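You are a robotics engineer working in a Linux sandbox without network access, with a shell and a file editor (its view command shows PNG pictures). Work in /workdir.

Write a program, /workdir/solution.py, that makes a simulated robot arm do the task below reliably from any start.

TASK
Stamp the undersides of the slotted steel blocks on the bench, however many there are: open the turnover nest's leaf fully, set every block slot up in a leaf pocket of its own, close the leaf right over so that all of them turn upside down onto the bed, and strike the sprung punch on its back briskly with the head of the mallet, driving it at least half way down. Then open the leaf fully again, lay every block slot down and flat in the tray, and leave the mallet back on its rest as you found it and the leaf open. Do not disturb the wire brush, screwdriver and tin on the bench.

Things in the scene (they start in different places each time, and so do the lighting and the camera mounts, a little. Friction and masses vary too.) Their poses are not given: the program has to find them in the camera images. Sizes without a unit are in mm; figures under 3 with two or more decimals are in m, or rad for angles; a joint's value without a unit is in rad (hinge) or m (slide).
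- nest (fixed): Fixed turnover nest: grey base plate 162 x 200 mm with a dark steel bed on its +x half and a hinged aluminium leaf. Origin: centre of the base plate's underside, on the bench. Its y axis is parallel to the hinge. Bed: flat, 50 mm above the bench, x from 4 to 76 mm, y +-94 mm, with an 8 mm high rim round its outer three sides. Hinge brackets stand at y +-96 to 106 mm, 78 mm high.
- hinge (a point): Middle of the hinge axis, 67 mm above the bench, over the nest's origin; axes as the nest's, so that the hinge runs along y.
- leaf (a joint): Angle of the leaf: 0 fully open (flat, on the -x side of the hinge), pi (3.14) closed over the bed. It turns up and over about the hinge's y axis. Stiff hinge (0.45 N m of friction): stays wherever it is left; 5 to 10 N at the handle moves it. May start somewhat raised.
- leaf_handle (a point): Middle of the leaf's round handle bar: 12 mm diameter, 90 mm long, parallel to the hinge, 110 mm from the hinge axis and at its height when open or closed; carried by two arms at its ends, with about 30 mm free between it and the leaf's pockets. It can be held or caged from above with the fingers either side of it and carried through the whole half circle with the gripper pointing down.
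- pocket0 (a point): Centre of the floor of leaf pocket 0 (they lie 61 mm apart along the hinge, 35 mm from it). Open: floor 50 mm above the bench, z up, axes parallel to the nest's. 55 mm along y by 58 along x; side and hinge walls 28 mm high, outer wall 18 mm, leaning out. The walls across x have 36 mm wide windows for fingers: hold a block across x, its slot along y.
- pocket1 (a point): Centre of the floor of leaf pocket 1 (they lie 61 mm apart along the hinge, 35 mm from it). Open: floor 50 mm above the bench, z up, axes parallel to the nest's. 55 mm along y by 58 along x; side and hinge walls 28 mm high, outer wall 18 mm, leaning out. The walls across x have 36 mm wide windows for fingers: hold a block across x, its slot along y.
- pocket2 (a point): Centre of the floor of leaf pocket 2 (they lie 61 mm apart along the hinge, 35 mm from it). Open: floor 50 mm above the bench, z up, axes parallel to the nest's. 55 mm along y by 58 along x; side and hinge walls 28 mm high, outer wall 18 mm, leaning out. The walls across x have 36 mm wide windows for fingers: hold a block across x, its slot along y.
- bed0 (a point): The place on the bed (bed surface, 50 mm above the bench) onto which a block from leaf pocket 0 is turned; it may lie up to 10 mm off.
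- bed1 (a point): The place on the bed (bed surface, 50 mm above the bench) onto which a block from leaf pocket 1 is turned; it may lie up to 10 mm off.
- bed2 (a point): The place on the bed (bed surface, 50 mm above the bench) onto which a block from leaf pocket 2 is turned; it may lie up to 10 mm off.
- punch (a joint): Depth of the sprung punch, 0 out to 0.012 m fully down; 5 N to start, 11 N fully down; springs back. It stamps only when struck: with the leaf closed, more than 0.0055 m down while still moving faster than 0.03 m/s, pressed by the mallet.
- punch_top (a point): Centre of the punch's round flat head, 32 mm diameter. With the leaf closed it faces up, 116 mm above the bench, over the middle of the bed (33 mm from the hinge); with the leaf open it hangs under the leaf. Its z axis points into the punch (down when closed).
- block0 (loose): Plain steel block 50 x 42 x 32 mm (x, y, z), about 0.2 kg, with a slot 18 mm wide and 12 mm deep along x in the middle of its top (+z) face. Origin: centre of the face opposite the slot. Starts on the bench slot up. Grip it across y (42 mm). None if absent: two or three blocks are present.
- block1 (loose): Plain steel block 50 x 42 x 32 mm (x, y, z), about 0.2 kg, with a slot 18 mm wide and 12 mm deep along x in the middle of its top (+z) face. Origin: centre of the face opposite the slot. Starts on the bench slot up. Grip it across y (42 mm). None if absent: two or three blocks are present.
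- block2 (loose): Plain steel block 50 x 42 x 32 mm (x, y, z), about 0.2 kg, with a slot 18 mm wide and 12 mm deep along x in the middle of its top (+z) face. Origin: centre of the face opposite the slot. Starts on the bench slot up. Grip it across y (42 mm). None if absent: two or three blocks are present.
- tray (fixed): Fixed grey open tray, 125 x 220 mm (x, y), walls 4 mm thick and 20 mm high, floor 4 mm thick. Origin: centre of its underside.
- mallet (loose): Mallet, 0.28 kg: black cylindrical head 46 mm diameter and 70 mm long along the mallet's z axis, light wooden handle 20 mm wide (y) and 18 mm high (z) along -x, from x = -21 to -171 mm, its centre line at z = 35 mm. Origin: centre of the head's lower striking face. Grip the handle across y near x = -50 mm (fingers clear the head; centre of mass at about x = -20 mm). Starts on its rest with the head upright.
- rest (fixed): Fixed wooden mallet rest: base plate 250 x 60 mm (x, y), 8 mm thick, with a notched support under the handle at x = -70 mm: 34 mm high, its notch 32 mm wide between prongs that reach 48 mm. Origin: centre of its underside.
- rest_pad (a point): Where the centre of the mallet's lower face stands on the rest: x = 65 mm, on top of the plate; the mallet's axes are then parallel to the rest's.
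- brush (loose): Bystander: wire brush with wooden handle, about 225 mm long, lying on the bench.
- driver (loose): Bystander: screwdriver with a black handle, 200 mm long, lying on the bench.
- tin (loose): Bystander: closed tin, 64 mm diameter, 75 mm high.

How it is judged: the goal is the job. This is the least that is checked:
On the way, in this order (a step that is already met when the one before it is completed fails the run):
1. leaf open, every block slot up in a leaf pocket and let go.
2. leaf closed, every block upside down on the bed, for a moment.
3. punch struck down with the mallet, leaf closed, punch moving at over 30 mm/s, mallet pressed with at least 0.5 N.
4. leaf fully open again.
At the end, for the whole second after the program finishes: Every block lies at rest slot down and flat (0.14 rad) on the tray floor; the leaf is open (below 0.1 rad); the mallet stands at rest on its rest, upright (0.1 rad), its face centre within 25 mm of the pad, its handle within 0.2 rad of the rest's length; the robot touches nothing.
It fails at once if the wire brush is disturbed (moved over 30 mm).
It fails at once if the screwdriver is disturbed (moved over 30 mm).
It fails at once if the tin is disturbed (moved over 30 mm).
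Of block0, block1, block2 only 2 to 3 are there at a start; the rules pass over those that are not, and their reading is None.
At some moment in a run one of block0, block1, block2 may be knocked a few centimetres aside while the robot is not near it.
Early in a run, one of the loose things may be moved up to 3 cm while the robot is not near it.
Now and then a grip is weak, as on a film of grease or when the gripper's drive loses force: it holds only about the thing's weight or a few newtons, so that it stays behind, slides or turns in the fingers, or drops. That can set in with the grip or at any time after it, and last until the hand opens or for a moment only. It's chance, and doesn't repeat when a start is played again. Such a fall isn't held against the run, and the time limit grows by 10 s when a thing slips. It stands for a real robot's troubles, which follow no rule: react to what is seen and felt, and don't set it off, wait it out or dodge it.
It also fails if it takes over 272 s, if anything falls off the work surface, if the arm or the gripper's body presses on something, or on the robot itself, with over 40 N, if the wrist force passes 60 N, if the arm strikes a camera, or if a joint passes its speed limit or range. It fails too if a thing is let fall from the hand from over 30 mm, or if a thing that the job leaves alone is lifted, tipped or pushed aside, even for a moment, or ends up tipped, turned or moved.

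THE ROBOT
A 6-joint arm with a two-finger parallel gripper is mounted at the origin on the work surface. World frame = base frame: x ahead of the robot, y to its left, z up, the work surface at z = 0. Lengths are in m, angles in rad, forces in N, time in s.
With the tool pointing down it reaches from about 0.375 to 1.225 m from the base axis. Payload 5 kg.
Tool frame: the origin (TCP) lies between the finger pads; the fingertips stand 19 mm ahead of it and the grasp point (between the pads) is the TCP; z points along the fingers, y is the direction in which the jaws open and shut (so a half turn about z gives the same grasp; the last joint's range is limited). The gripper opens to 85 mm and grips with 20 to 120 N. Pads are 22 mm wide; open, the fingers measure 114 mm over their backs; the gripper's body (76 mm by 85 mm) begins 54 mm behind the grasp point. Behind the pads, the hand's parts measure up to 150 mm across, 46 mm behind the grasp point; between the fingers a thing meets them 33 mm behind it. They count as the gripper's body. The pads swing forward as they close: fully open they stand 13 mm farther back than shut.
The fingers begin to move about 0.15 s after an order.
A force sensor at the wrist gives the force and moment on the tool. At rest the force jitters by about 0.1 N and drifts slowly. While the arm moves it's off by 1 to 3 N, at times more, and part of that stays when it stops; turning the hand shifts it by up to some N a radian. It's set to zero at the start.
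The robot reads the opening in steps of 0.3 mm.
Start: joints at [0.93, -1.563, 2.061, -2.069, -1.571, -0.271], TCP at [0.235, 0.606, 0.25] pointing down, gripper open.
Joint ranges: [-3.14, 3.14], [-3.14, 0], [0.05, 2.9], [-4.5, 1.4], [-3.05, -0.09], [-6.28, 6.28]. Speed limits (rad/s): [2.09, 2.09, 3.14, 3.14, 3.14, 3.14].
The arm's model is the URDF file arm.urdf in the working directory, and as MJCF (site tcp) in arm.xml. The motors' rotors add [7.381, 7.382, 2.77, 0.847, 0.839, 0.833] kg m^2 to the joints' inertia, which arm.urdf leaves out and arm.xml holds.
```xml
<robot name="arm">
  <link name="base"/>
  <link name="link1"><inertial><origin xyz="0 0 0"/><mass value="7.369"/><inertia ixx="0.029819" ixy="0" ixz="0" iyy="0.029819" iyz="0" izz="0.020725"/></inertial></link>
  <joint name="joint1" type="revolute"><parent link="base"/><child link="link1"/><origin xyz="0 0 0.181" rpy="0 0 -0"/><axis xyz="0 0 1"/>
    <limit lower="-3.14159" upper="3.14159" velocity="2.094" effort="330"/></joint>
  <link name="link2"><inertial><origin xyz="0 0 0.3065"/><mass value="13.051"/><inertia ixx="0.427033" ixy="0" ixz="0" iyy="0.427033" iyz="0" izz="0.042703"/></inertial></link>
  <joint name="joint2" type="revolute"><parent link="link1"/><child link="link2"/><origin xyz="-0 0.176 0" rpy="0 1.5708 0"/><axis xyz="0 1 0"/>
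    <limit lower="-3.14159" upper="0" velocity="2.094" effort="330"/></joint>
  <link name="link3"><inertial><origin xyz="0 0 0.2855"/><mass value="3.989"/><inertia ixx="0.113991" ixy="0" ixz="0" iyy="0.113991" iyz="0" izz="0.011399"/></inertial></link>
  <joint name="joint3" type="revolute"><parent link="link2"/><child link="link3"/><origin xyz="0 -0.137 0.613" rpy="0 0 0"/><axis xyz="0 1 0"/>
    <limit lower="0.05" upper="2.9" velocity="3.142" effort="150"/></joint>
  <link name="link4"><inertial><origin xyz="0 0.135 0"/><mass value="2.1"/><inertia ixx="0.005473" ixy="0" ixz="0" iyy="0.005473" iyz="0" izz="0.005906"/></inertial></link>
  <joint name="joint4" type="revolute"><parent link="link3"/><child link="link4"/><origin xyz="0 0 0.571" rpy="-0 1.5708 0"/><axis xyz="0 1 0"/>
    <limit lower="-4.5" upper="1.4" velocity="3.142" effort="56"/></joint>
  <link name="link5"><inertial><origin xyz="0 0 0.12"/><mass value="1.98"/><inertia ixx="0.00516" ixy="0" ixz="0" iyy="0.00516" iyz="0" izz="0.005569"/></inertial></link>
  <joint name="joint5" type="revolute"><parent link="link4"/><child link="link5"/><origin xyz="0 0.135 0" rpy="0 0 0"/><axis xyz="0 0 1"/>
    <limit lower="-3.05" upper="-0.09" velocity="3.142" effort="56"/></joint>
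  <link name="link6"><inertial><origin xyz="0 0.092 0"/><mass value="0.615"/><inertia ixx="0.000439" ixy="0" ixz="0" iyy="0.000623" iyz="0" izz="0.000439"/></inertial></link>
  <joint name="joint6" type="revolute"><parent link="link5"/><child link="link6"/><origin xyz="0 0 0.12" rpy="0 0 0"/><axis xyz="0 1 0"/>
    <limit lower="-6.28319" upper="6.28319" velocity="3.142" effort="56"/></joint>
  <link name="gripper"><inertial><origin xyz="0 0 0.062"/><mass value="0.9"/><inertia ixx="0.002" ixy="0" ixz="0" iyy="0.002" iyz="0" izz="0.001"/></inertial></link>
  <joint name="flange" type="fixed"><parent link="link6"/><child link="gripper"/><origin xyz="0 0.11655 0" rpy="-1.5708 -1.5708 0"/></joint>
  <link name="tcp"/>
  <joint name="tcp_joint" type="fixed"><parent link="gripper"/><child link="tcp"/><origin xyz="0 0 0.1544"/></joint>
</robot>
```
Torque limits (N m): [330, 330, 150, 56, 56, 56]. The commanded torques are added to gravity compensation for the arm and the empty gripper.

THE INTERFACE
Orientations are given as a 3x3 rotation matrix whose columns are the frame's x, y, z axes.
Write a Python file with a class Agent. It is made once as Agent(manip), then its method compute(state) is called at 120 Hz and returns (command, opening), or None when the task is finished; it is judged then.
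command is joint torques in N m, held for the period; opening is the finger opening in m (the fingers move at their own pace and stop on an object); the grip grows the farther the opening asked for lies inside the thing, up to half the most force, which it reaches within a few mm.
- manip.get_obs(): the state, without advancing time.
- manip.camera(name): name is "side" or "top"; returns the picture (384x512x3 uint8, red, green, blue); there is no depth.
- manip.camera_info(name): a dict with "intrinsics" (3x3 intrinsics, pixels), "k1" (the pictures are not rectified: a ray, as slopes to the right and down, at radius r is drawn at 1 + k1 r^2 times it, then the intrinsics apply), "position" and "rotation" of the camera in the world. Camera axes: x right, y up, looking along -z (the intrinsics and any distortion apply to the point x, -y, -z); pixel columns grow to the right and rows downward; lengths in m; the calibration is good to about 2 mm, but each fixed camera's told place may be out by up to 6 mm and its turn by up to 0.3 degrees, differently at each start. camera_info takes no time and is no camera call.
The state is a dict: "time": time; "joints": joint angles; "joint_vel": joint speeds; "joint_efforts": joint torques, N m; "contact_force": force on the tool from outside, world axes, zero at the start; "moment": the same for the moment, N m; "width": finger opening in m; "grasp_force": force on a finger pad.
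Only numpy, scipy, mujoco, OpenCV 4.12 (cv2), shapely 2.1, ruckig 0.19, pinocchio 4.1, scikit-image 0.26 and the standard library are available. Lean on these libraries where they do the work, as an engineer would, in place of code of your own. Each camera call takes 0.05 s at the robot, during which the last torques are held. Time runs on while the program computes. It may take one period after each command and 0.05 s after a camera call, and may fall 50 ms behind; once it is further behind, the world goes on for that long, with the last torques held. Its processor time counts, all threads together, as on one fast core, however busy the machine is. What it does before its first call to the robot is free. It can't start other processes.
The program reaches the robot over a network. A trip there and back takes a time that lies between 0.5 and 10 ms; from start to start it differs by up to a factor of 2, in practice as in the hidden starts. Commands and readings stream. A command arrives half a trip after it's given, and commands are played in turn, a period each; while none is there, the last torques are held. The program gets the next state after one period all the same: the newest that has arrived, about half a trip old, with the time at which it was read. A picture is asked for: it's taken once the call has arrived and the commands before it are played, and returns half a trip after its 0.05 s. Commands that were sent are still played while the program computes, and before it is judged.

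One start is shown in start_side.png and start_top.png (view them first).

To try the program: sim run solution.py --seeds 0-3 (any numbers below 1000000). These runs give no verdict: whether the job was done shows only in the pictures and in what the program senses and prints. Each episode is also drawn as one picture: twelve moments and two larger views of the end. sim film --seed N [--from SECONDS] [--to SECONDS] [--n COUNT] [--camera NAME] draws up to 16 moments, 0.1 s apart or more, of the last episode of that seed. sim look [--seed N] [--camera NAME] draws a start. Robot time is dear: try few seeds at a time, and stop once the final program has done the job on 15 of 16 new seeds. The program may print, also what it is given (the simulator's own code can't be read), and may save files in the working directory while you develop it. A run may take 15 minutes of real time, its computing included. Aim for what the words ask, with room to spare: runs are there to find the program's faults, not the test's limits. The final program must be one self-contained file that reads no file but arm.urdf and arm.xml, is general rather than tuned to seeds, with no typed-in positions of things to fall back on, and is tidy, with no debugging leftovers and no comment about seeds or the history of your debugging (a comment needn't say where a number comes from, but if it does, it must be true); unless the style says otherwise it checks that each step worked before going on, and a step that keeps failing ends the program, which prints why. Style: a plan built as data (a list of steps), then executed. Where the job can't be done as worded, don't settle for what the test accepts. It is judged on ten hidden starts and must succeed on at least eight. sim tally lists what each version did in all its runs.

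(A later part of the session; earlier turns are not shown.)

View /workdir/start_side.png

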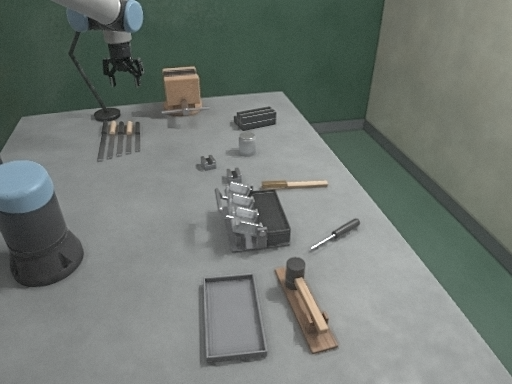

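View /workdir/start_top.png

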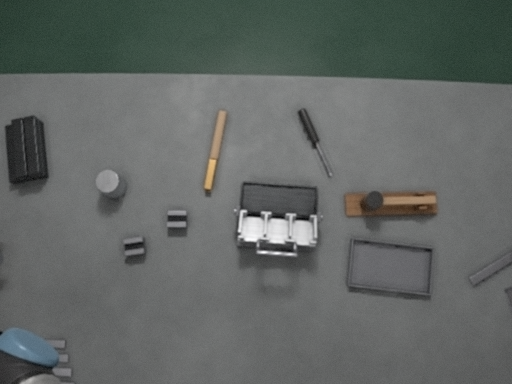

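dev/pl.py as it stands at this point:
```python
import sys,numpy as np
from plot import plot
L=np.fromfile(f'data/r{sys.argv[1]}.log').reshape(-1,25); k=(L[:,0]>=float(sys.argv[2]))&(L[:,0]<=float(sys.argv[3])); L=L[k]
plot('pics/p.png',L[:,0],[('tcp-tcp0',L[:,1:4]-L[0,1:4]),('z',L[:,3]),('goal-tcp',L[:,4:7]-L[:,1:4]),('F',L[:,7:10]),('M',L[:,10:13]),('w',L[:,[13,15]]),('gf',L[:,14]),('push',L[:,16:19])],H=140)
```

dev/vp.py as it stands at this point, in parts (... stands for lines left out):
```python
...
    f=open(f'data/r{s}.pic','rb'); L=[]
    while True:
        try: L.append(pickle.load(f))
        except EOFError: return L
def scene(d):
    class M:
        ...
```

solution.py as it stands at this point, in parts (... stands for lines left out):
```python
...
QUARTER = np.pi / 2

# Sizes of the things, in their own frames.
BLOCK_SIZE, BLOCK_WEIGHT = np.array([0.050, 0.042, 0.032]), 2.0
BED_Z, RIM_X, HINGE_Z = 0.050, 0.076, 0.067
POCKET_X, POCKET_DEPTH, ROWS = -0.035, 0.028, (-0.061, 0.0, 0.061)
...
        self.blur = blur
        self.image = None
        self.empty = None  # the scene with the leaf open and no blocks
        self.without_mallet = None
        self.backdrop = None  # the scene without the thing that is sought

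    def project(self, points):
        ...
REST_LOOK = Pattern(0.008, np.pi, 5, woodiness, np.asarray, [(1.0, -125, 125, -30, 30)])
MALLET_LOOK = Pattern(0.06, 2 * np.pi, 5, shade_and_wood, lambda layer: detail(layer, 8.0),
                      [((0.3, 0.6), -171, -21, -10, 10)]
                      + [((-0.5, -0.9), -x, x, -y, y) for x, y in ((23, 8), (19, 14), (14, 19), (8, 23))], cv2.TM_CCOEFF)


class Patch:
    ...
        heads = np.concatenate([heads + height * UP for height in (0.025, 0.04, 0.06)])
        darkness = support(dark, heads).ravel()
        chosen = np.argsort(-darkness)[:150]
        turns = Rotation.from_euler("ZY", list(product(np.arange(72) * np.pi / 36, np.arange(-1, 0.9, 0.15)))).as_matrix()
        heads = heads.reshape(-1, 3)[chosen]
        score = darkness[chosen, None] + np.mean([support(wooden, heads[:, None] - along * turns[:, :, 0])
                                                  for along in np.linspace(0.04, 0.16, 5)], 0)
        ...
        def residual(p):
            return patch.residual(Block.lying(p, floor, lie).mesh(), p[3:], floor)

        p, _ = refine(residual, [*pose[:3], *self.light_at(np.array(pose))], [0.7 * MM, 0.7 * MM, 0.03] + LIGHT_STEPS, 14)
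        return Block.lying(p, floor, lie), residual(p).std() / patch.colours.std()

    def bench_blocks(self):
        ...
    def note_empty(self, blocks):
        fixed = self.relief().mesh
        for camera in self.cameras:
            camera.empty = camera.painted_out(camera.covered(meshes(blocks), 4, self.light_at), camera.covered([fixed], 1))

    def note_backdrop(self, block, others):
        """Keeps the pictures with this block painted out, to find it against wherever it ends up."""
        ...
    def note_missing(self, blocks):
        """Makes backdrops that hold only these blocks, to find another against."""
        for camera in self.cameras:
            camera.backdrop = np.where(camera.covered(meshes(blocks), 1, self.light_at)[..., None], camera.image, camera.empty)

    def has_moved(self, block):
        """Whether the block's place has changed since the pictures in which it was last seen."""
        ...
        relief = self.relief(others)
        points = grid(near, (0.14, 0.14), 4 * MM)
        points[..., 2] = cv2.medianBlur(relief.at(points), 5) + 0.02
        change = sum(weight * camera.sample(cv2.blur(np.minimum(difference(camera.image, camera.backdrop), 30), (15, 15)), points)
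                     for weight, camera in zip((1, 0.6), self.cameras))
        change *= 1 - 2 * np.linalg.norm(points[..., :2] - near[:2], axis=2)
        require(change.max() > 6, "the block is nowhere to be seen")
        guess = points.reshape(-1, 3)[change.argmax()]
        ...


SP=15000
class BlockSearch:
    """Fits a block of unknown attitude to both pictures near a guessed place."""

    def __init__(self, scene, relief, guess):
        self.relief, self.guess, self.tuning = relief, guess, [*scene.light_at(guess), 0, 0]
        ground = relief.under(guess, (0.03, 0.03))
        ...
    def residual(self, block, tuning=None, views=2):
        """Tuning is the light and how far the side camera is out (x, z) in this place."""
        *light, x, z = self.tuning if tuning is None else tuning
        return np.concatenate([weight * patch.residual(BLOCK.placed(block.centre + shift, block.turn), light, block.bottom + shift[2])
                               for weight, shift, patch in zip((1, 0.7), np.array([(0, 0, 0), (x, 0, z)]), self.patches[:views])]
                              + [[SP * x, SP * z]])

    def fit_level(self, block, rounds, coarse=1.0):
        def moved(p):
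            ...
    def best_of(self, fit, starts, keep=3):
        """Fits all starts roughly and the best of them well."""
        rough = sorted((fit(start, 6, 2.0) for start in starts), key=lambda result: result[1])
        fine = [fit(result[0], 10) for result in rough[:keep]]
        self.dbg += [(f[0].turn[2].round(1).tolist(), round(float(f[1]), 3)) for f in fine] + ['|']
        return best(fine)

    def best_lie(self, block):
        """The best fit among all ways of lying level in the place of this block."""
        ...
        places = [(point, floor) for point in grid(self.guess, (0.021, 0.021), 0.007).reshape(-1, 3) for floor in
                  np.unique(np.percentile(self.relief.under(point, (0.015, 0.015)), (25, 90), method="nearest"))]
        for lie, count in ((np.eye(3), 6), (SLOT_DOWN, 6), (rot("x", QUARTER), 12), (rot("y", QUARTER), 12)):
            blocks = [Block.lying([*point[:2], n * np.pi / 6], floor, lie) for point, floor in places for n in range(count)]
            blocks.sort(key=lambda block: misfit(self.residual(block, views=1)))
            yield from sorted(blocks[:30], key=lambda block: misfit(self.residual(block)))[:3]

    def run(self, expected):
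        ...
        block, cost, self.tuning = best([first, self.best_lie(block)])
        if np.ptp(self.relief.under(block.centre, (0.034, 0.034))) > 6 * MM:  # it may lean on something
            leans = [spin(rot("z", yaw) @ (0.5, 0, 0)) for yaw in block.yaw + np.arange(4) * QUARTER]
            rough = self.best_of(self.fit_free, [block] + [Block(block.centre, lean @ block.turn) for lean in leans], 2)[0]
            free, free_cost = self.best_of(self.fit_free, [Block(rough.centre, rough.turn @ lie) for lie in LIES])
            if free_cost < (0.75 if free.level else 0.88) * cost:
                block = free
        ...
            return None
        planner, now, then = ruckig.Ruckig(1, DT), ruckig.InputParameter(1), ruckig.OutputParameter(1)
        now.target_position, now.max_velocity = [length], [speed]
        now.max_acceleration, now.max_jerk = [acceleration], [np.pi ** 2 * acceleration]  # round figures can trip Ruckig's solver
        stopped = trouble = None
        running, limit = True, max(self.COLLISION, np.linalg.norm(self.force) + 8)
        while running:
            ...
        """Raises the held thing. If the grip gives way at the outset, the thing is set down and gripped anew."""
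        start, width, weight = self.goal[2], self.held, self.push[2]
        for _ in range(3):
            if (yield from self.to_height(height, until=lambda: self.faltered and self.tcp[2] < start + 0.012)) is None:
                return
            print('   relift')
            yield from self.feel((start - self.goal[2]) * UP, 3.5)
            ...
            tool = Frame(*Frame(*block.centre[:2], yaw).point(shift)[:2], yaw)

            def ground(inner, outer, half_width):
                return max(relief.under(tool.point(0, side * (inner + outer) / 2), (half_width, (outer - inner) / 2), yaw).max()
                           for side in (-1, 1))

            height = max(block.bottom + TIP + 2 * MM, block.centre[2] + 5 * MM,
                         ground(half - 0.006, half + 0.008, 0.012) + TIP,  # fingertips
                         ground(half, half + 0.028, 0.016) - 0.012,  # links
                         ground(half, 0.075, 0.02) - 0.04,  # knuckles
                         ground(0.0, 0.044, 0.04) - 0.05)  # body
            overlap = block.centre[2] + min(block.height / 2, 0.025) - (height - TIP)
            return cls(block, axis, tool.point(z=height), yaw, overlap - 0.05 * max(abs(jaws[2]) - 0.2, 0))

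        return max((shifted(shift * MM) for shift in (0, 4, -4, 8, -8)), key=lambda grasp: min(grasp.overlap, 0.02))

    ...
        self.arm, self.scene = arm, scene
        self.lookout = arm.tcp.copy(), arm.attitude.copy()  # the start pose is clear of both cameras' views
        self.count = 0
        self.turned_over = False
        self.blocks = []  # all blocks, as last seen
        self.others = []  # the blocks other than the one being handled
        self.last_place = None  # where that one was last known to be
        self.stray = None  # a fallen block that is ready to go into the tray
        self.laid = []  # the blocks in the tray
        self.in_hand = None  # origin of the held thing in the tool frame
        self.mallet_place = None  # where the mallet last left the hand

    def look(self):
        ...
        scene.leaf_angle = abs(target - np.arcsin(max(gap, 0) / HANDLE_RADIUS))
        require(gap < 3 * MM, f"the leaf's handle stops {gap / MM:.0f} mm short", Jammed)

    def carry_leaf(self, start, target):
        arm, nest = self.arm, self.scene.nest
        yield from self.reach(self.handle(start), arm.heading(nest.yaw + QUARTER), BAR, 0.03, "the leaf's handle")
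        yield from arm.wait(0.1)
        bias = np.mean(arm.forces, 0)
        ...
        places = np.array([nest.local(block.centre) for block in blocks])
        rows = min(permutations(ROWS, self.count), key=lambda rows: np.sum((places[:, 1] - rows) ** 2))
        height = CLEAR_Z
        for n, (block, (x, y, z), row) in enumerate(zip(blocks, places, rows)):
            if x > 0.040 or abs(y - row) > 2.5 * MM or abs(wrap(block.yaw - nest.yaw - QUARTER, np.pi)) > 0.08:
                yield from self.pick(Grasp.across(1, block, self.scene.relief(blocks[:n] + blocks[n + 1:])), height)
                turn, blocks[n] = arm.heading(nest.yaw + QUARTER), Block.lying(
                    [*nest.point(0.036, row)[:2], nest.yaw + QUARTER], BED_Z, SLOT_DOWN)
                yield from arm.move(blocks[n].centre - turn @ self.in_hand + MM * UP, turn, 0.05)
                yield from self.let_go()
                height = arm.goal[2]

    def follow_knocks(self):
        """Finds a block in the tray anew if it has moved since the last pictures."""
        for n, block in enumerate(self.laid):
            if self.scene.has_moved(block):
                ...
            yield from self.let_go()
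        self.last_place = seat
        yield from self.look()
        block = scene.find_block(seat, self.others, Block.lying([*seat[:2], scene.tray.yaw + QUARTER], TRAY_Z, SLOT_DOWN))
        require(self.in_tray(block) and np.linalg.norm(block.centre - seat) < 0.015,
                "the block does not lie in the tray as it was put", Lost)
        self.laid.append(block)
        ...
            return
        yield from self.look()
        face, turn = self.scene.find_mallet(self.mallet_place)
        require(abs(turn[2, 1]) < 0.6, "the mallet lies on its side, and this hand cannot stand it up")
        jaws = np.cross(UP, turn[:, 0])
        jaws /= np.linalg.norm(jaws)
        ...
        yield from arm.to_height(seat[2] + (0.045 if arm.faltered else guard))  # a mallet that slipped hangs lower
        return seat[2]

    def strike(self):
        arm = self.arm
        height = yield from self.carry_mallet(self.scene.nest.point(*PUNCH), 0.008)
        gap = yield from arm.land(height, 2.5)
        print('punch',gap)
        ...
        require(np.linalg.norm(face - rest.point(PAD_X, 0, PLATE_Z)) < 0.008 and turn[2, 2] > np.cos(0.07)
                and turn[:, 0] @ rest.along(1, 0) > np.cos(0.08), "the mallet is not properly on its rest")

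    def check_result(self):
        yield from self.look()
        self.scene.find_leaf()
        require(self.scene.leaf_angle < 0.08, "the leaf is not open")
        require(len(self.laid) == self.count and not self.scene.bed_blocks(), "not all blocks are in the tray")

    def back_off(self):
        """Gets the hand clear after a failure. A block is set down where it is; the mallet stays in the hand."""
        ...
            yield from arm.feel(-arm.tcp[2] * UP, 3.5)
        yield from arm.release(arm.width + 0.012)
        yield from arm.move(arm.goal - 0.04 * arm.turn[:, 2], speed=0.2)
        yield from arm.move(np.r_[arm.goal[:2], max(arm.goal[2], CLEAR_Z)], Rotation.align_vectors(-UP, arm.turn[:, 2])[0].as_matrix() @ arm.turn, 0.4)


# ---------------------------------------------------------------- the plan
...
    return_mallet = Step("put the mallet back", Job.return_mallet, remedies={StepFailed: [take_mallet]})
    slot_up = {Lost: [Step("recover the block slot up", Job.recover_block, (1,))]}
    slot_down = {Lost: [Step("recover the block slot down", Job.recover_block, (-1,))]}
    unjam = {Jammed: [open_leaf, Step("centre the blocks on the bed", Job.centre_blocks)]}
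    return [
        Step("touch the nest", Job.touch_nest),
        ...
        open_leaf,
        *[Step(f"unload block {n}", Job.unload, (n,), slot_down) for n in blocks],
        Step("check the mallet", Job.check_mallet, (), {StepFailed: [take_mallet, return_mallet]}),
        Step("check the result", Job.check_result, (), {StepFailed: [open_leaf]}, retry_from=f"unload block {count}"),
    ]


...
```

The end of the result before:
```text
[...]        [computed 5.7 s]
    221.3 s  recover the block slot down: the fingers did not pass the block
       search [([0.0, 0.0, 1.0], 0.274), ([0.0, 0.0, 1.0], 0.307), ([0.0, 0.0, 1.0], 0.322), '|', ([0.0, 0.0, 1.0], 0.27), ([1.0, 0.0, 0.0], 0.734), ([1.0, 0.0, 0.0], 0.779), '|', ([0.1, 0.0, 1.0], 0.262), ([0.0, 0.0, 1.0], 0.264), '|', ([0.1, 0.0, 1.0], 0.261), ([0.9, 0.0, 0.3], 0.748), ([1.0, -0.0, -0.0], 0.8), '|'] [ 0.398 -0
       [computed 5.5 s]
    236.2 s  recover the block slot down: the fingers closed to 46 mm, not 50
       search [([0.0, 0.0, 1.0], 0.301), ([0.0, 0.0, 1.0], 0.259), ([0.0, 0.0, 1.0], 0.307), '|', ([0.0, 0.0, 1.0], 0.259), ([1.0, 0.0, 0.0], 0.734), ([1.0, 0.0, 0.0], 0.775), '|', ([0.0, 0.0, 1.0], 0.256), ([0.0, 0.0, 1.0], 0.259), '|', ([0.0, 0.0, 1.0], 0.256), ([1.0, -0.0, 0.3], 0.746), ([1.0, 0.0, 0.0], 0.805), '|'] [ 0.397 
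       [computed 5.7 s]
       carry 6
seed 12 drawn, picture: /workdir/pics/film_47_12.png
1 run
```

```bash
cd /workdir && sed -i 's/except EOFError: return L/except Exception: return L/' dev/vp.py; grep search data/r12.txt | sed 's/.*|.\] //'; python dev/vp.py 12 w 11 12 15
```

View /workdir/pics/z.png

```text
[0.535 0.108 0.066] [0. 0. 1.]
[ 0.398 -0.216  0.02 ] [0. 0. 1.]
[ 0.398 -0.217  0.02 ] [0. 0. 1.]
[ 0.398 -0.216  0.02 ] [0. 0. 1.]
[ 0.398 -0.216  0.02 ] [0. 0. 1.]
[ 0.397 -0.215  0.02 ] [0. 0. 1.]
[0, 23, 33, 45, 46, 58, 70, 97, 128, 157, 170, 172, 182, 196, 211, 225, 240]
```

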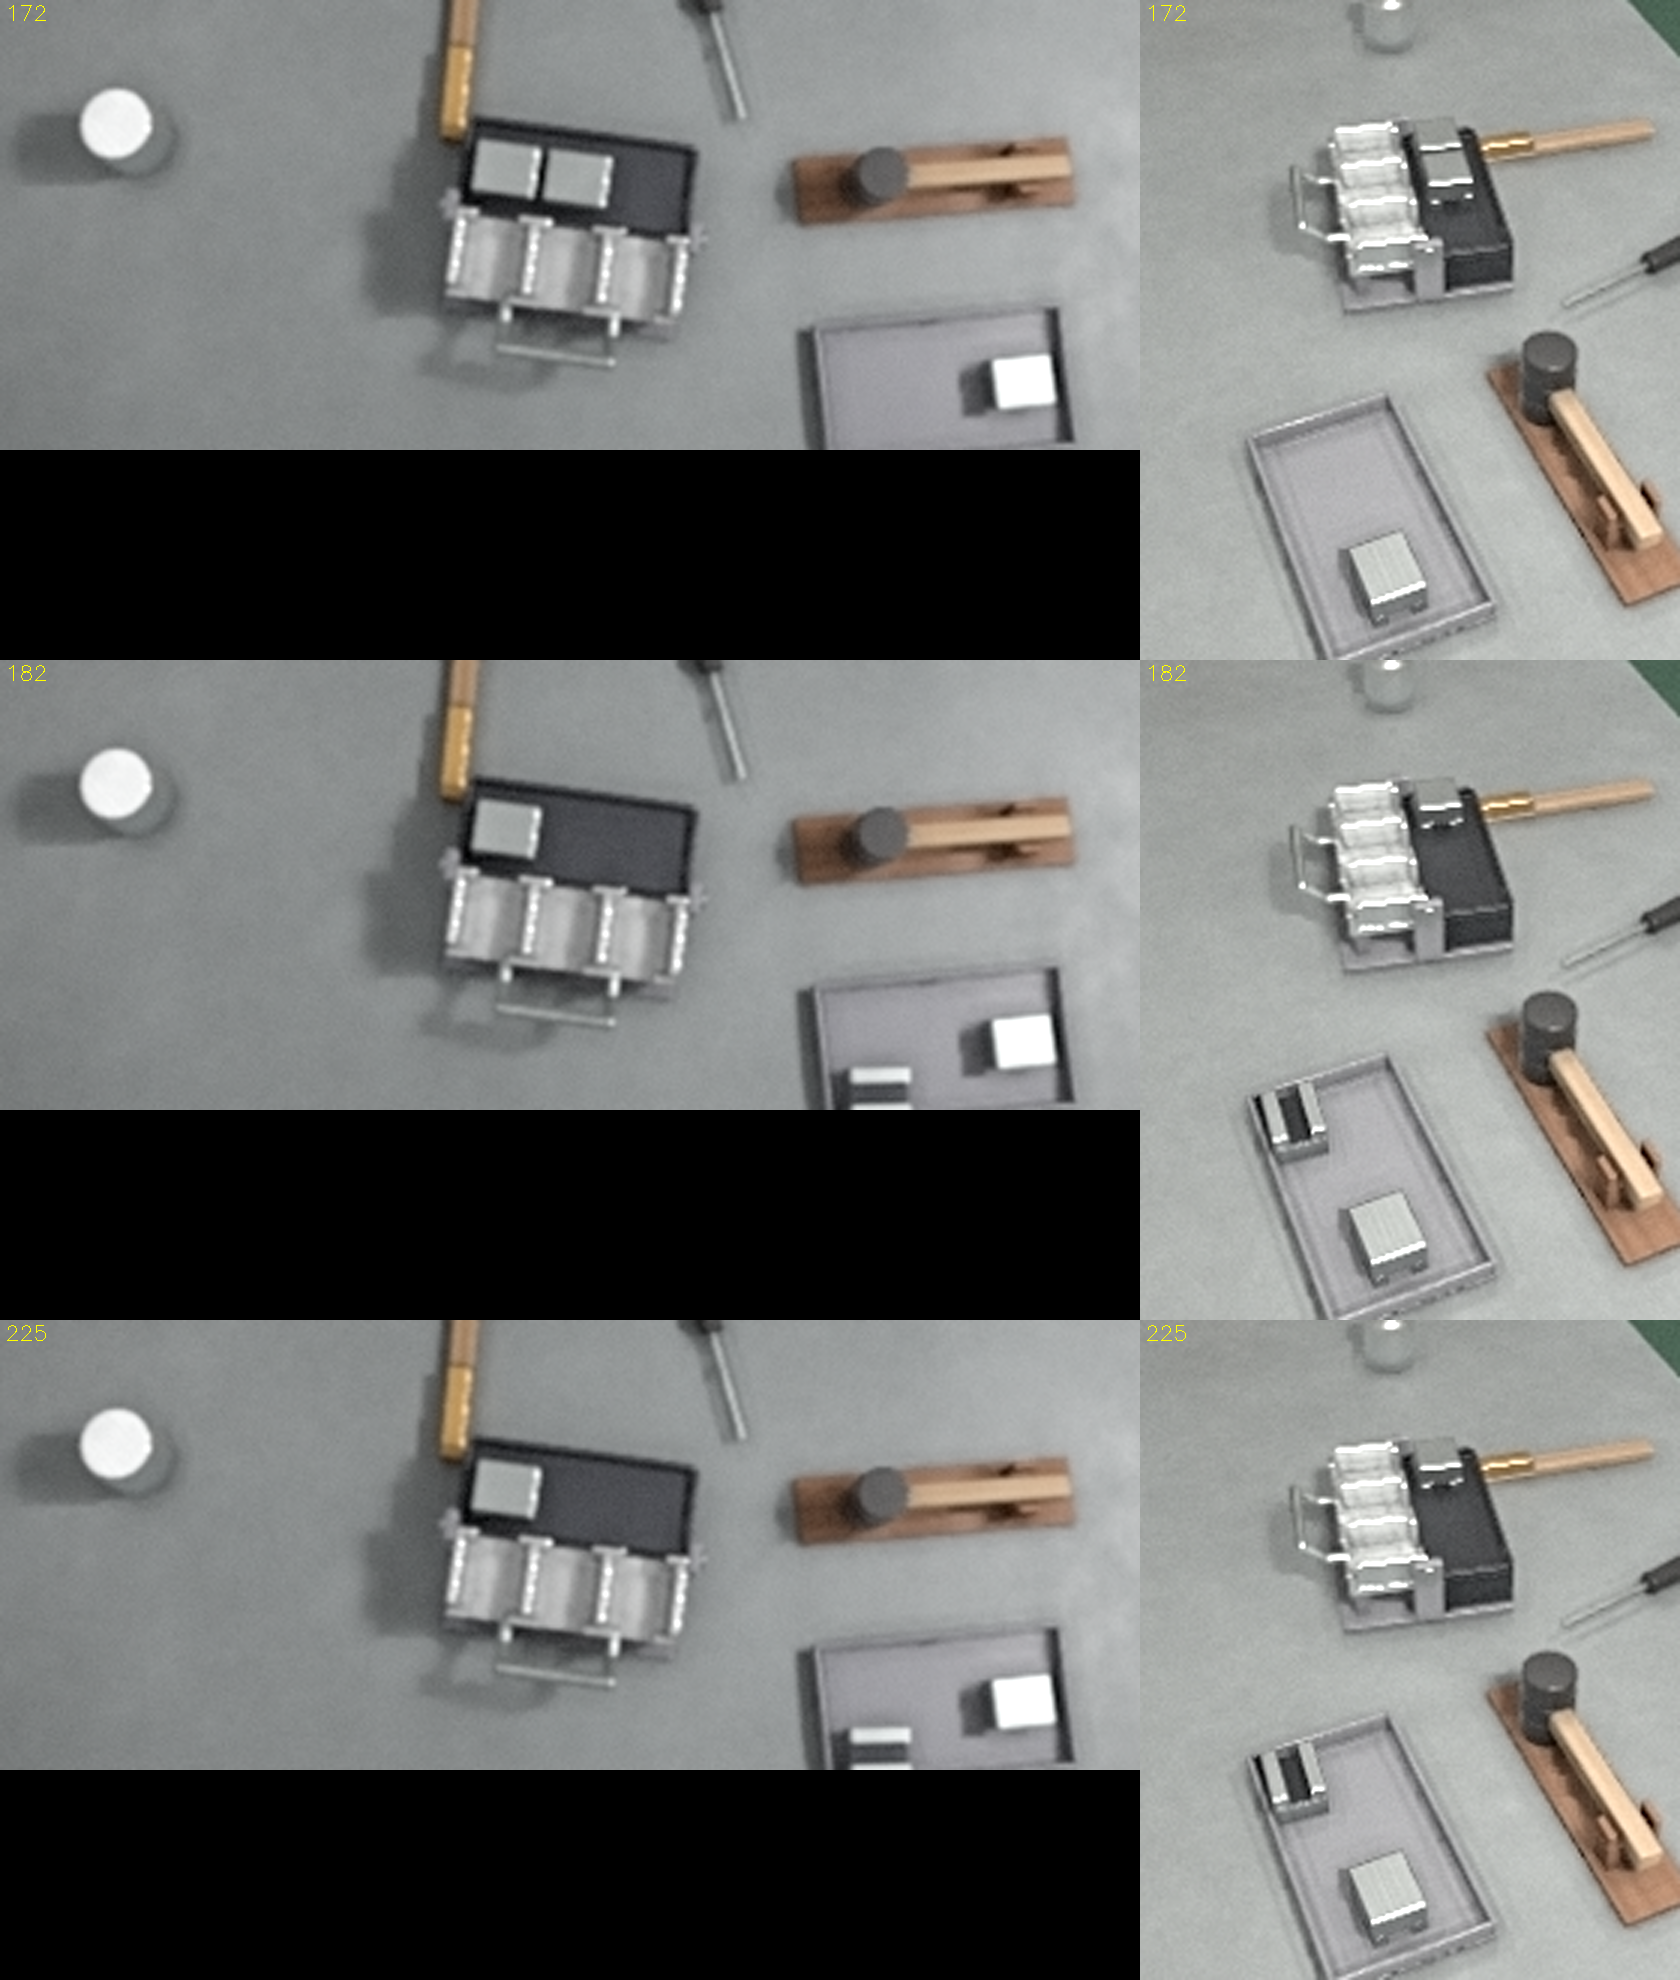

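```bash
cd /workdir && python dev/pl.py 12 188 238; cat > dev/t9.py <<'E'
from vp import *
P=pics(12); sc=scene(P[12]); sc.leaf_angle=0
b=sc.find_block(np.array([.42,-.2,0]),[]); print(sc.tray.local(b.centre),wrap(b.yaw-sc.tray.yaw))
for ax in (0,1):
    g=Grasp.across(ax,b,sc.relief()); print(ax,sc.tray.local(g.tcp),g.overlap)
E
python dev/t9.py | cut -c1-200
```

View /workdir/pics/p.png

```text
   search [([0.0, 0.0, 1.0], 0.313), ([0.0, 0.0, 1.0], 0.274), ([0.0, 0.0, 1.0], 0.319), '|', ([0.0, 0.0, 1.0], 0.272), ([1.0, 0.0, 0.0], 0.768), ([1.0, 0.0, 0.0], 0.784), '|', ([0.0, 0.0, 1.0], 0.269
[-0.03005438  0.06350181  0.02      ] 1.500981902769757
0 [-0.02606413  0.06322278  0.025     ] 0.03
1 [-0.03005438  0.06350181  0.039     ] 0.01600000249966979
```

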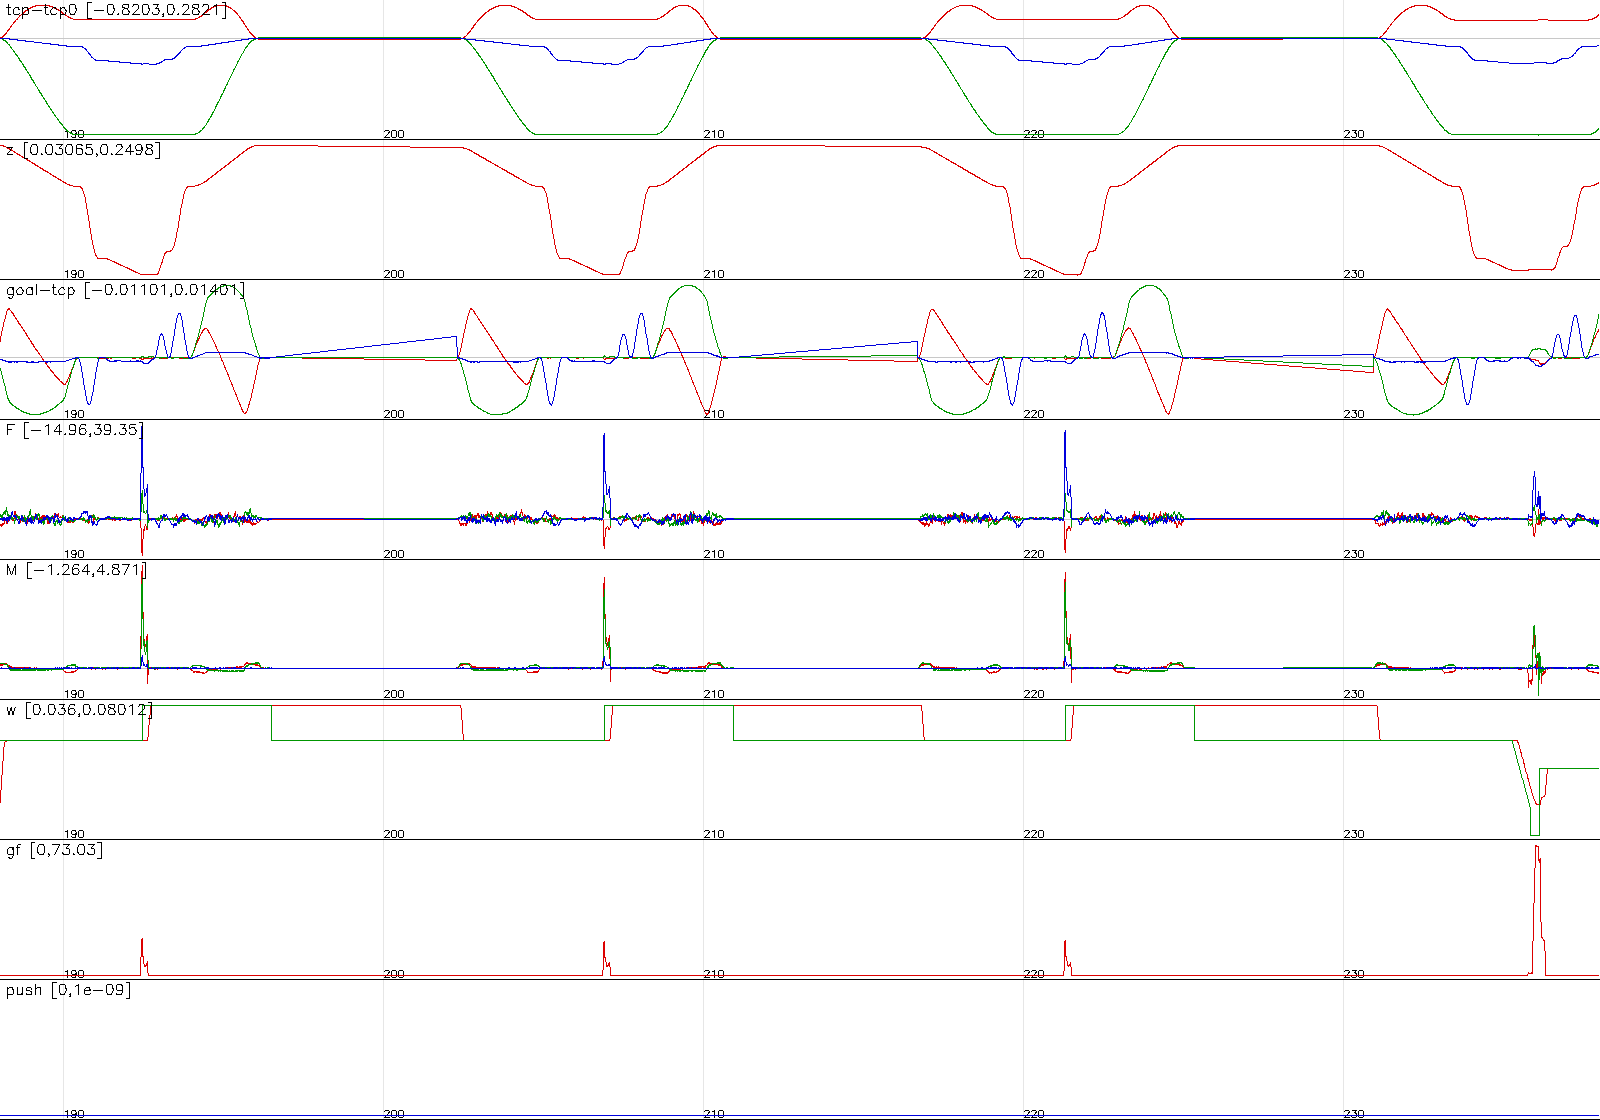

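```bash
cd /workdir && cp -r dev dev_debug_copy && python - <<'E'
import re
def edit(p,pairs):
    s=open(p).read()
    for a,b in pairs:
        assert a in s,(p,a)
        s=s.replace(a,b)
    s=''.join(l for l in s.splitlines(True) if not re.match(r"\s*print\('",l) and 'self.dbg' not in l)
    open(p,'w').write(s)
edit('dev/c_arm.py',[
('''        now.max_acceleration, now.max_jerk = [acceleration], [np.pi ** 2 * acceleration]  # round figures can trip Ruckig's solver
''','''        now.max_acceleration = [acceleration]
        now.max_jerk = [np.pi ** 2 * acceleration]  # round figures can trip Ruckig's solver
'''),
('''            if (yield from self.to_height(height, until=lambda: self.faltered and self.tcp[2] < start + 0.012)) is None:
''','''            stop = yield from self.to_height(height, until=lambda: self.faltered and self.tcp[2] < start + 0.012)
            if stop is None:
''')])
edit('dev/b_fit.py',[
('''SP=15000
class BlockSearch:
    """Fits a block of unknown attitude to both pictures near a guessed place."""
''','''class BlockSearch:
    """Fits a block of unknown attitude to both pictures near a guessed place."""
    SHIFT_COST = 15000  # residual per metre by which the side camera is taken to be out
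'''),
('''        return np.concatenate([weight * patch.residual(BLOCK.placed(block.centre + shift, block.turn), light, block.bottom + shift[2])
                               for weight, shift, patch in zip((1, 0.7), np.array([(0, 0, 0), (x, 0, z)]), self.patches[:views])]
                              + [[SP * x, SP * z]])
''','''        parts = [[self.SHIFT_COST * x, self.SHIFT_COST * z]]
        for weight, shift, patch in zip((1, 0.7), [(0, 0, 0), (x, 0, z)], self.patches[:views]):
            seen = Block(block.centre + shift, block.turn)
            parts.append(weight * patch.residual(seen.mesh(), light, seen.bottom))
        return np.concatenate(parts)
'''),
('''        fine = [fit(result[0], 10) for result in rough[:keep]]
''',''),("        return best(fine)\n","        return best(fit(result[0], 10) for result in rough[:keep])\n"),
('''        change = sum(weight * camera.sample(cv2.blur(np.minimum(difference(camera.image, camera.backdrop), 30), (15, 15)), points)
                     for weight, camera in zip((1, 0.6), self.cameras))
''','''        change = 0
        for weight, camera in zip((1, 0.6), self.cameras):
            changes = np.minimum(difference(camera.image, camera.backdrop), 30)
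            change += weight * camera.sample(cv2.blur(changes, (15, 15)), points)
'''),
('''            camera.empty = camera.painted_out(camera.covered(meshes(blocks), 4, self.light_at), camera.covered([fixed], 1))
''','''            holes = camera.covered(meshes(blocks), 4, self.light_at)
            camera.empty = camera.painted_out(holes, keep=camera.covered([fixed], 1))
'''),
('''            camera.backdrop = np.where(camera.covered(meshes(blocks), 1, self.light_at)[..., None], camera.image, camera.empty)
''','''            kept = camera.covered(meshes(blocks), 1, self.light_at)
            camera.backdrop = np.where(kept[..., None], camera.image, camera.empty)
'''),
('''        p, _ = refine(residual, [*pose[:3], *self.light_at(np.array(pose))], [0.7 * MM, 0.7 * MM, 0.03] + LIGHT_STEPS, 14)
''','''        start = [*pose[:3], *self.light_at(np.array(pose))]
        p, _ = refine(residual, start, [0.7 * MM, 0.7 * MM, 0.03] + LIGHT_STEPS, 14)
'''),
('''        turns = Rotation.from_euler("ZY", list(product(np.arange(72) * np.pi / 36, np.arange(-1, 0.9, 0.15)))).as_matrix()
''','''        yaws_and_pitches = list(product(np.arange(72) * np.pi / 36, np.arange(-1, 0.9, 0.15)))
        turns = Rotation.from_euler("ZY", yaws_and_pitches).as_matrix()
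'''),
('''            rough = self.best_of(self.fit_free, [block] + [Block(block.centre, lean @ block.turn) for lean in leans], 2)[0]
''','''            starts = [block] + [Block(block.centre, lean @ block.turn) for lean in leans]
            rough = self.best_of(self.fit_free, starts, 2)[0]
'''),
('''            blocks = [Block.lying([*point[:2], n * np.pi / 6], floor, lie) for point, floor in places for n in range(count)]
''','''            blocks = [Block.lying([*point[:2], n * np.pi / 6], floor, lie)
                      for point, floor in places for n in range(count)]
'''),
])
edit('dev/a_head.py',[
('''                      + [((-0.5, -0.9), -x, x, -y, y) for x, y in ((23, 8), (19, 14), (14, 19), (8, 23))], cv2.TM_CCOEFF)''',
'''                      + [((-0.5, -0.9), -x, x, -y, y) for x, y in ((23, 8), (19, 14), (14, 19), (8, 23))],
                      cv2.TM_CCOEFF)'''),
("BLOCK_SIZE, BLOCK_WEIGHT = np.array([0.050, 0.042, 0.032]), 2.0","BLOCK_SIZE, SLOT_DEPTH, BLOCK_WEIGHT = np.array([0.050, 0.042, 0.032]), 0.012, 2.0"),
("        self.without_mallet = None\n","        self.without_mallet = None  # the scene with the mallet painted out\n"),
])
edit('dev/d_job.py',[
('''                return max(relief.under(tool.point(0, side * (inner + outer) / 2), (half_width, (outer - inner) / 2), yaw).max()
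                           for side in (-1, 1))
''','''                middle, size = (inner + outer) / 2, (half_width, (outer - inner) / 2)
                return max(relief.under(tool.point(0, side * middle), size, yaw).max() for side in (-1, 1))
'''),
("ground(half - 0.006, half + 0.008, 0.012) + TIP,","ground(half - 0.006, half + 0.013, 0.013) + TIP,"),
('''            return cls(block, axis, tool.point(z=height), yaw, overlap - 0.05 * max(abs(jaws[2]) - 0.2, 0))
''','''            overlap -= 0.05 * max(abs(jaws[2]) - 0.2, 0)  # slanting faces are a poorer hold
            if axis == 0 and block.turn[2, 2] > 0.5:
                overlap -= SLOT_DEPTH
            return cls(block, axis, tool.point(z=height), yaw, overlap)
'''),
('''        self.in_hand = None  # origin of the held thing in the tool frame
''','''        self.in_hand = None  # the held block's centre or the mallet's face, in the tool frame
'''),
('''    def check_result(self):
        yield from self.look()
        self.scene.find_leaf()
        require(self.scene.leaf_angle < 0.08, "the leaf is not open")
        require(len(self.laid) == self.count and not self.scene.bed_blocks(), "not all blocks are in the tray")
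''','''    # -- the result, and failures

    def check_leaf(self):
        yield from self.look()
        self.scene.find_leaf()
        require(self.scene.leaf_angle < 0.08, "the leaf is not open")

    def check_tray(self):
        yield from self.look()
        self.follow_knocks()
        require(len(self.laid) == self.count and not self.scene.bed_blocks(), "not all blocks are in the tray")
'''),
('''        Step("check the result", Job.check_result, (), {StepFailed: [open_leaf]}, retry_from=f"unload block {count}"),
''','''        Step("check the leaf", Job.check_leaf, (), {StepFailed: [open_leaf]}),
        Step("check the tray", Job.check_tray, (), slot_down, retry_from=f"unload block {count}"),
'''),
('''        yield from arm.move(np.r_[arm.goal[:2], max(arm.goal[2], CLEAR_Z)], Rotation.align_vectors(-UP, arm.turn[:, 2])[0].as_matrix() @ arm.turn, 0.4)
''','''        upright = Rotation.align_vectors(-UP, arm.turn[:, 2])[0].as_matrix() @ arm.turn
        yield from arm.move(np.r_[arm.goal[:2], max(arm.goal[2], CLEAR_Z)], upright, 0.4)
'''),
('"""Finds a block in the tray anew if it has moved since the last pictures."""','"""Reports a block in the tray as lost if it has moved since it was found there."""'),
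("the mallet lies on its side, and this hand cannot stand it up","the mallet lies on its side, and its two ends look alike"),
('''    def strike(self):
''','''    def strike(self):
        """Finds the punch by touch, strikes it, and judges the blow by the hand's travel, speed and force."""
'''),
('''    def carry_leaf(self, start, target):
''','''    def carry_leaf(self, start, target):
        """Swings the handle round the hinge until it is nearly at the target angle, or is held up."""
'''),
('''        self.turned_over = False
''','''        self.turned_over = False  # whether the blocks have been tipped onto the bed
'''),
("zip(blocks, places, rows)):","zip(blocks, places, rows)):"),
("for n, (block, (x, y, z), row)","for n, (block, (x, y, _), row)"),
('''                turn, blocks[n] = arm.heading(nest.yaw + QUARTER), Block.lying(
                    [*nest.point(0.036, row)[:2], nest.yaw + QUARTER], BED_Z, SLOT_DOWN)
''','''                turn = arm.heading(nest.yaw + QUARTER)
                blocks[n] = Block.lying([*nest.point(0.036, row)[:2], nest.yaw + QUARTER], BED_Z, SLOT_DOWN)
'''),
('''        block = scene.find_block(seat, self.others, Block.lying([*seat[:2], scene.tray.yaw + QUARTER], TRAY_Z, SLOT_DOWN))
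''','''        expected = Block.lying([*seat[:2], scene.tray.yaw + QUARTER], TRAY_Z, SLOT_DOWN)
        block = scene.find_block(seat, self.others, expected)
'''),
('''    unjam = {Jammed''','''    # Blocks that tumble too far out on the bed lie under the pockets' outer wall and stop the leaf.
    unjam = {Jammed'''),
])
E
cat dev/a_head.py dev/b_fit.py dev/c_arm.py dev/d_job.py > solution.py; awk 'length>120{print FILENAME": "FNR": "length}' solution.py; grep -n "print" solution.py; python -m pyflakes solution.py 2>&1 | head; python -c "import solution"; sed -n '/^class Job/,/^# ----.*the plan/p' solution.py | sed -n '190,330p'
```

```text
solution.py: 744: 121
1529:        print(f"         struck {depth.max() / MM:.1f} mm deep, {brisk:.2f} m/s at half way, {force.max():.1f} N")
1628:            print(f"{job.arm.time:5.1f} s  {step.name}: {failure}")
1633:                print(f"Giving up: '{step.name}' failed {tries} times, last because {failure}.")
1641:            print(f"{job.arm.time:5.1f} s  {step.name}: done")
1656:                print(f"Finished: {job.count} blocks stamped and laid in the tray.")
            self.last_place = max((old.centre for old in self.blocks),
                                  key=lambda old: min([np.linalg.norm(old - new.centre) for new in blocks] + [1]))
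            self.scene.note_missing(blocks)
            raise Lost(f"only {len(blocks)} of {self.count} blocks are to be seen")
        require(len(blocks) == self.count, f"{len(blocks)} blocks are seen in place of {self.count}")
        self.blocks = blocks

    def look_at_pockets(self):
        scene = self.scene
        yield from self.look()
        loaded, waiting = scene.pocket_blocks(), scene.bench_blocks()
        if scene.top.empty is None:
            scene.note_empty(waiting)
        self.account_for([*loaded.values(), *waiting])
        return loaded, waiting

    def load_pocket(self, number):
        """Sets one more block into a pocket, unless that many are in them already."""
        arm, nest = self.arm, self.scene.nest
        loaded, waiting = yield from self.look_at_pockets()
        if len(loaded) >= number:
            return
        grasp = self.choose(waiting, list(loaded.values()))
        require(grasp.possible, "the block is hemmed in", Lost)
        seat = min((nest.point(POCKET_X, row, BED_Z + BLOCK_SIZE[2] / 2) for row in ROWS if row not in loaded),
                   key=lambda seat: np.linalg.norm(seat - grasp.tcp))
        with self.handling(grasp.block):
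            yield from self.pick(grasp)
            yield from arm.lift(CARRY_Z)
            height = CARRY_Z
            for offset in (0, 3, -3, 6, -6):
                gap = yield from self.set_down(seat + nest.along(0, offset * MM), arm.heading(nest.yaw + QUARTER),
                                               height, POCKET_DEPTH + (0.028 if arm.faltered else 0.006))
                if gap < POCKET_DEPTH - 4 * MM:
                    break
                height = arm.goal[2] + 6 * MM
            else:
                raise StepFailed("the block does not go into the pocket")
            yield from self.let_go()
        self.last_place = seat
        require(gap < 8 * MM, "the block may not lie flat in its pocket", Lost)

    def check_pockets(self):
        loaded, _ = yield from self.look_at_pockets()
        require(len(loaded) == self.count, f"{len(loaded)} of {self.count} blocks are in the pockets")
        self.blocks = [Block.lying([*self.scene.nest.point(-POCKET_X, row)[:2], 0], BED_Z) for row in loaded]

    def centre_blocks(self):
        """Slides the blocks on the bed to where the leaf can close over them."""
        arm, nest = self.arm, self.scene.nest
        yield from self.look()
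        blocks = self.scene.bed_blocks()
        require(len(blocks) == self.count, f"{len(blocks)} of {self.count} blocks are on the bed")
        places = np.array([nest.local(block.centre) for block in blocks])
        rows = min(permutations(ROWS, self.count), key=lambda rows: np.sum((places[:, 1] - rows) ** 2))
        height = CLEAR_Z
        for n, (block, (x, y, _), row) in enumerate(zip(blocks, places, rows)):
            if x > 0.040 or abs(y - row) > 2.5 * MM or abs(wrap(block.yaw - nest.yaw - QUARTER, np.pi)) > 0.08:
                yield from self.pick(Grasp.across(1, block, self.scene.relief(blocks[:n] + blocks[n + 1:])), height)
                turn = arm.heading(nest.yaw + QUARTER)
                blocks[n] = Block.lying([*nest.point(0.036, row)[:2], nest.yaw + QUARTER], BED_Z, SLOT_DOWN)
                yield from arm.move(blocks[n].centre - turn @ self.in_hand + MM * UP, turn, 0.05)
                yield from self.let_go()
                height = arm.goal[2]

    def follow_knocks(self):
        """Reports a block in the tray as lost if it has moved since it was found there."""
        for n, block in enumerate(self.laid):
            if self.scene.has_moved(block):
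                self.others = self.laid[:n] + self.laid[n + 1:]
                self.scene.note_missing(self.others)
                self.last_place = self.laid.pop(n).centre
                raise Lost("a block in the tray has moved")

    def in_pocket(self, block):
        x, y, _ = self.scene.nest.local(block.centre)
        return abs(x - POCKET_X) < 0.012 and abs(y) < 0.07 and abs(block.bottom - BED_Z) < 5 * MM

    def in_tray(self, block):
        x, y, _ = self.scene.tray.local(block.centre)
        return block.faces(-1) and abs(x) < 0.04 and abs(y) < 0.088 and abs(block.bottom - TRAY_Z) < 5 * MM

    def tray_places(self):
        """Places for a block in the tray, those with room for it and the fingers first."""
        tray, relief = self.scene.tray, self.scene.relief(self.laid)
        places = [tray.point(x, y, TRAY_Z + BLOCK_SIZE[2] / 2) for x in (0, -0.015, 0.015)
                  for y in (-0.068, 0, 0.068, *np.arange(-0.074, 0.075, 0.0074))]
        return sorted(places, key=lambda place: relief.under(place, (0.038, 0.03), tray.yaw).max() > 0.01)

    def unload(self, number):
        """Lays one more block in the tray, unless that many are in it already."""
        arm, scene = self.arm, self.scene
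        if len(self.laid) >= number:
            return
        grasp, self.stray = self.stray, None
        unplanned = grasp is not None
        if not unplanned:
            yield from self.look()
            waiting = scene.bed_blocks()
            self.account_for(waiting + self.laid)
            grasp = self.choose(waiting, self.laid)
            require(grasp.possible, "the block is hemmed in", Lost)
        seat, turn = self.tray_places()[0], arm.heading(scene.tray.yaw + QUARTER)
        with self.handling(grasp.block, unplanned):
            yield from self.pick(grasp)
            yield from arm.lift(CARRY_Z)
            gap = yield from self.set_down(seat, turn, CARRY_Z, 0.036)
            require(gap < 0.026, "something is in the way in the tray")
            yield from self.let_go()
        self.last_place = seat
        yield from self.look()
        expected = Block.lying([*seat[:2], scene.tray.yaw + QUARTER], TRAY_Z, SLOT_DOWN)
        block = scene.find_block(seat, self.others, expected)
        require(self.in_tray(block) and np.linalg.norm(block.centre - seat) < 0.015,
                "the block does not lie in the tray as it was put", Lost)
        self.laid.append(block)
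        self.follow_knocks()

    def feels_flat(self, block):
        """Touches a block's top, as the cameras can miss that it leans on a wall."""
        arm, tcp = self.arm, np.r_[block.centre[:2], block.bottom + block.height + TIP]
        arm.opening = 0.02
        yield from arm.travel(tcp + 0.025 * UP, arm.heading(block.yaw), CLEAR_Z)
        gap = yield from arm.land(tcp[2])
        yield from arm.to_height(tcp[2] + 0.03)
        return gap is not None and abs(gap) < 2.5 * MM

    def recover_block(self, slot):
        """Finds a stray block and brings it to lie slot up (1) or down (-1) where the plan can use it."""
        scene, expected = self.scene, None
        for _ in range(5):
            yield from self.look()
            block = scene.find_block(self.last_place, self.others, expected)
            self.last_place, relief = block.centre, scene.relief(self.others)
            grasps = [Grasp.across(axis, block, relief) for axis in range(3)]
            if slot > 0 and block.faces(slot):
                if len(scene.pocket_blocks()) + len(scene.bench_blocks()) == self.count:
                    if block.bottom < 3 * MM and grasps[1].possible:
                        return
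                    if self.in_pocket(block) and (yield from self.feels_flat(block)):
                        return
```

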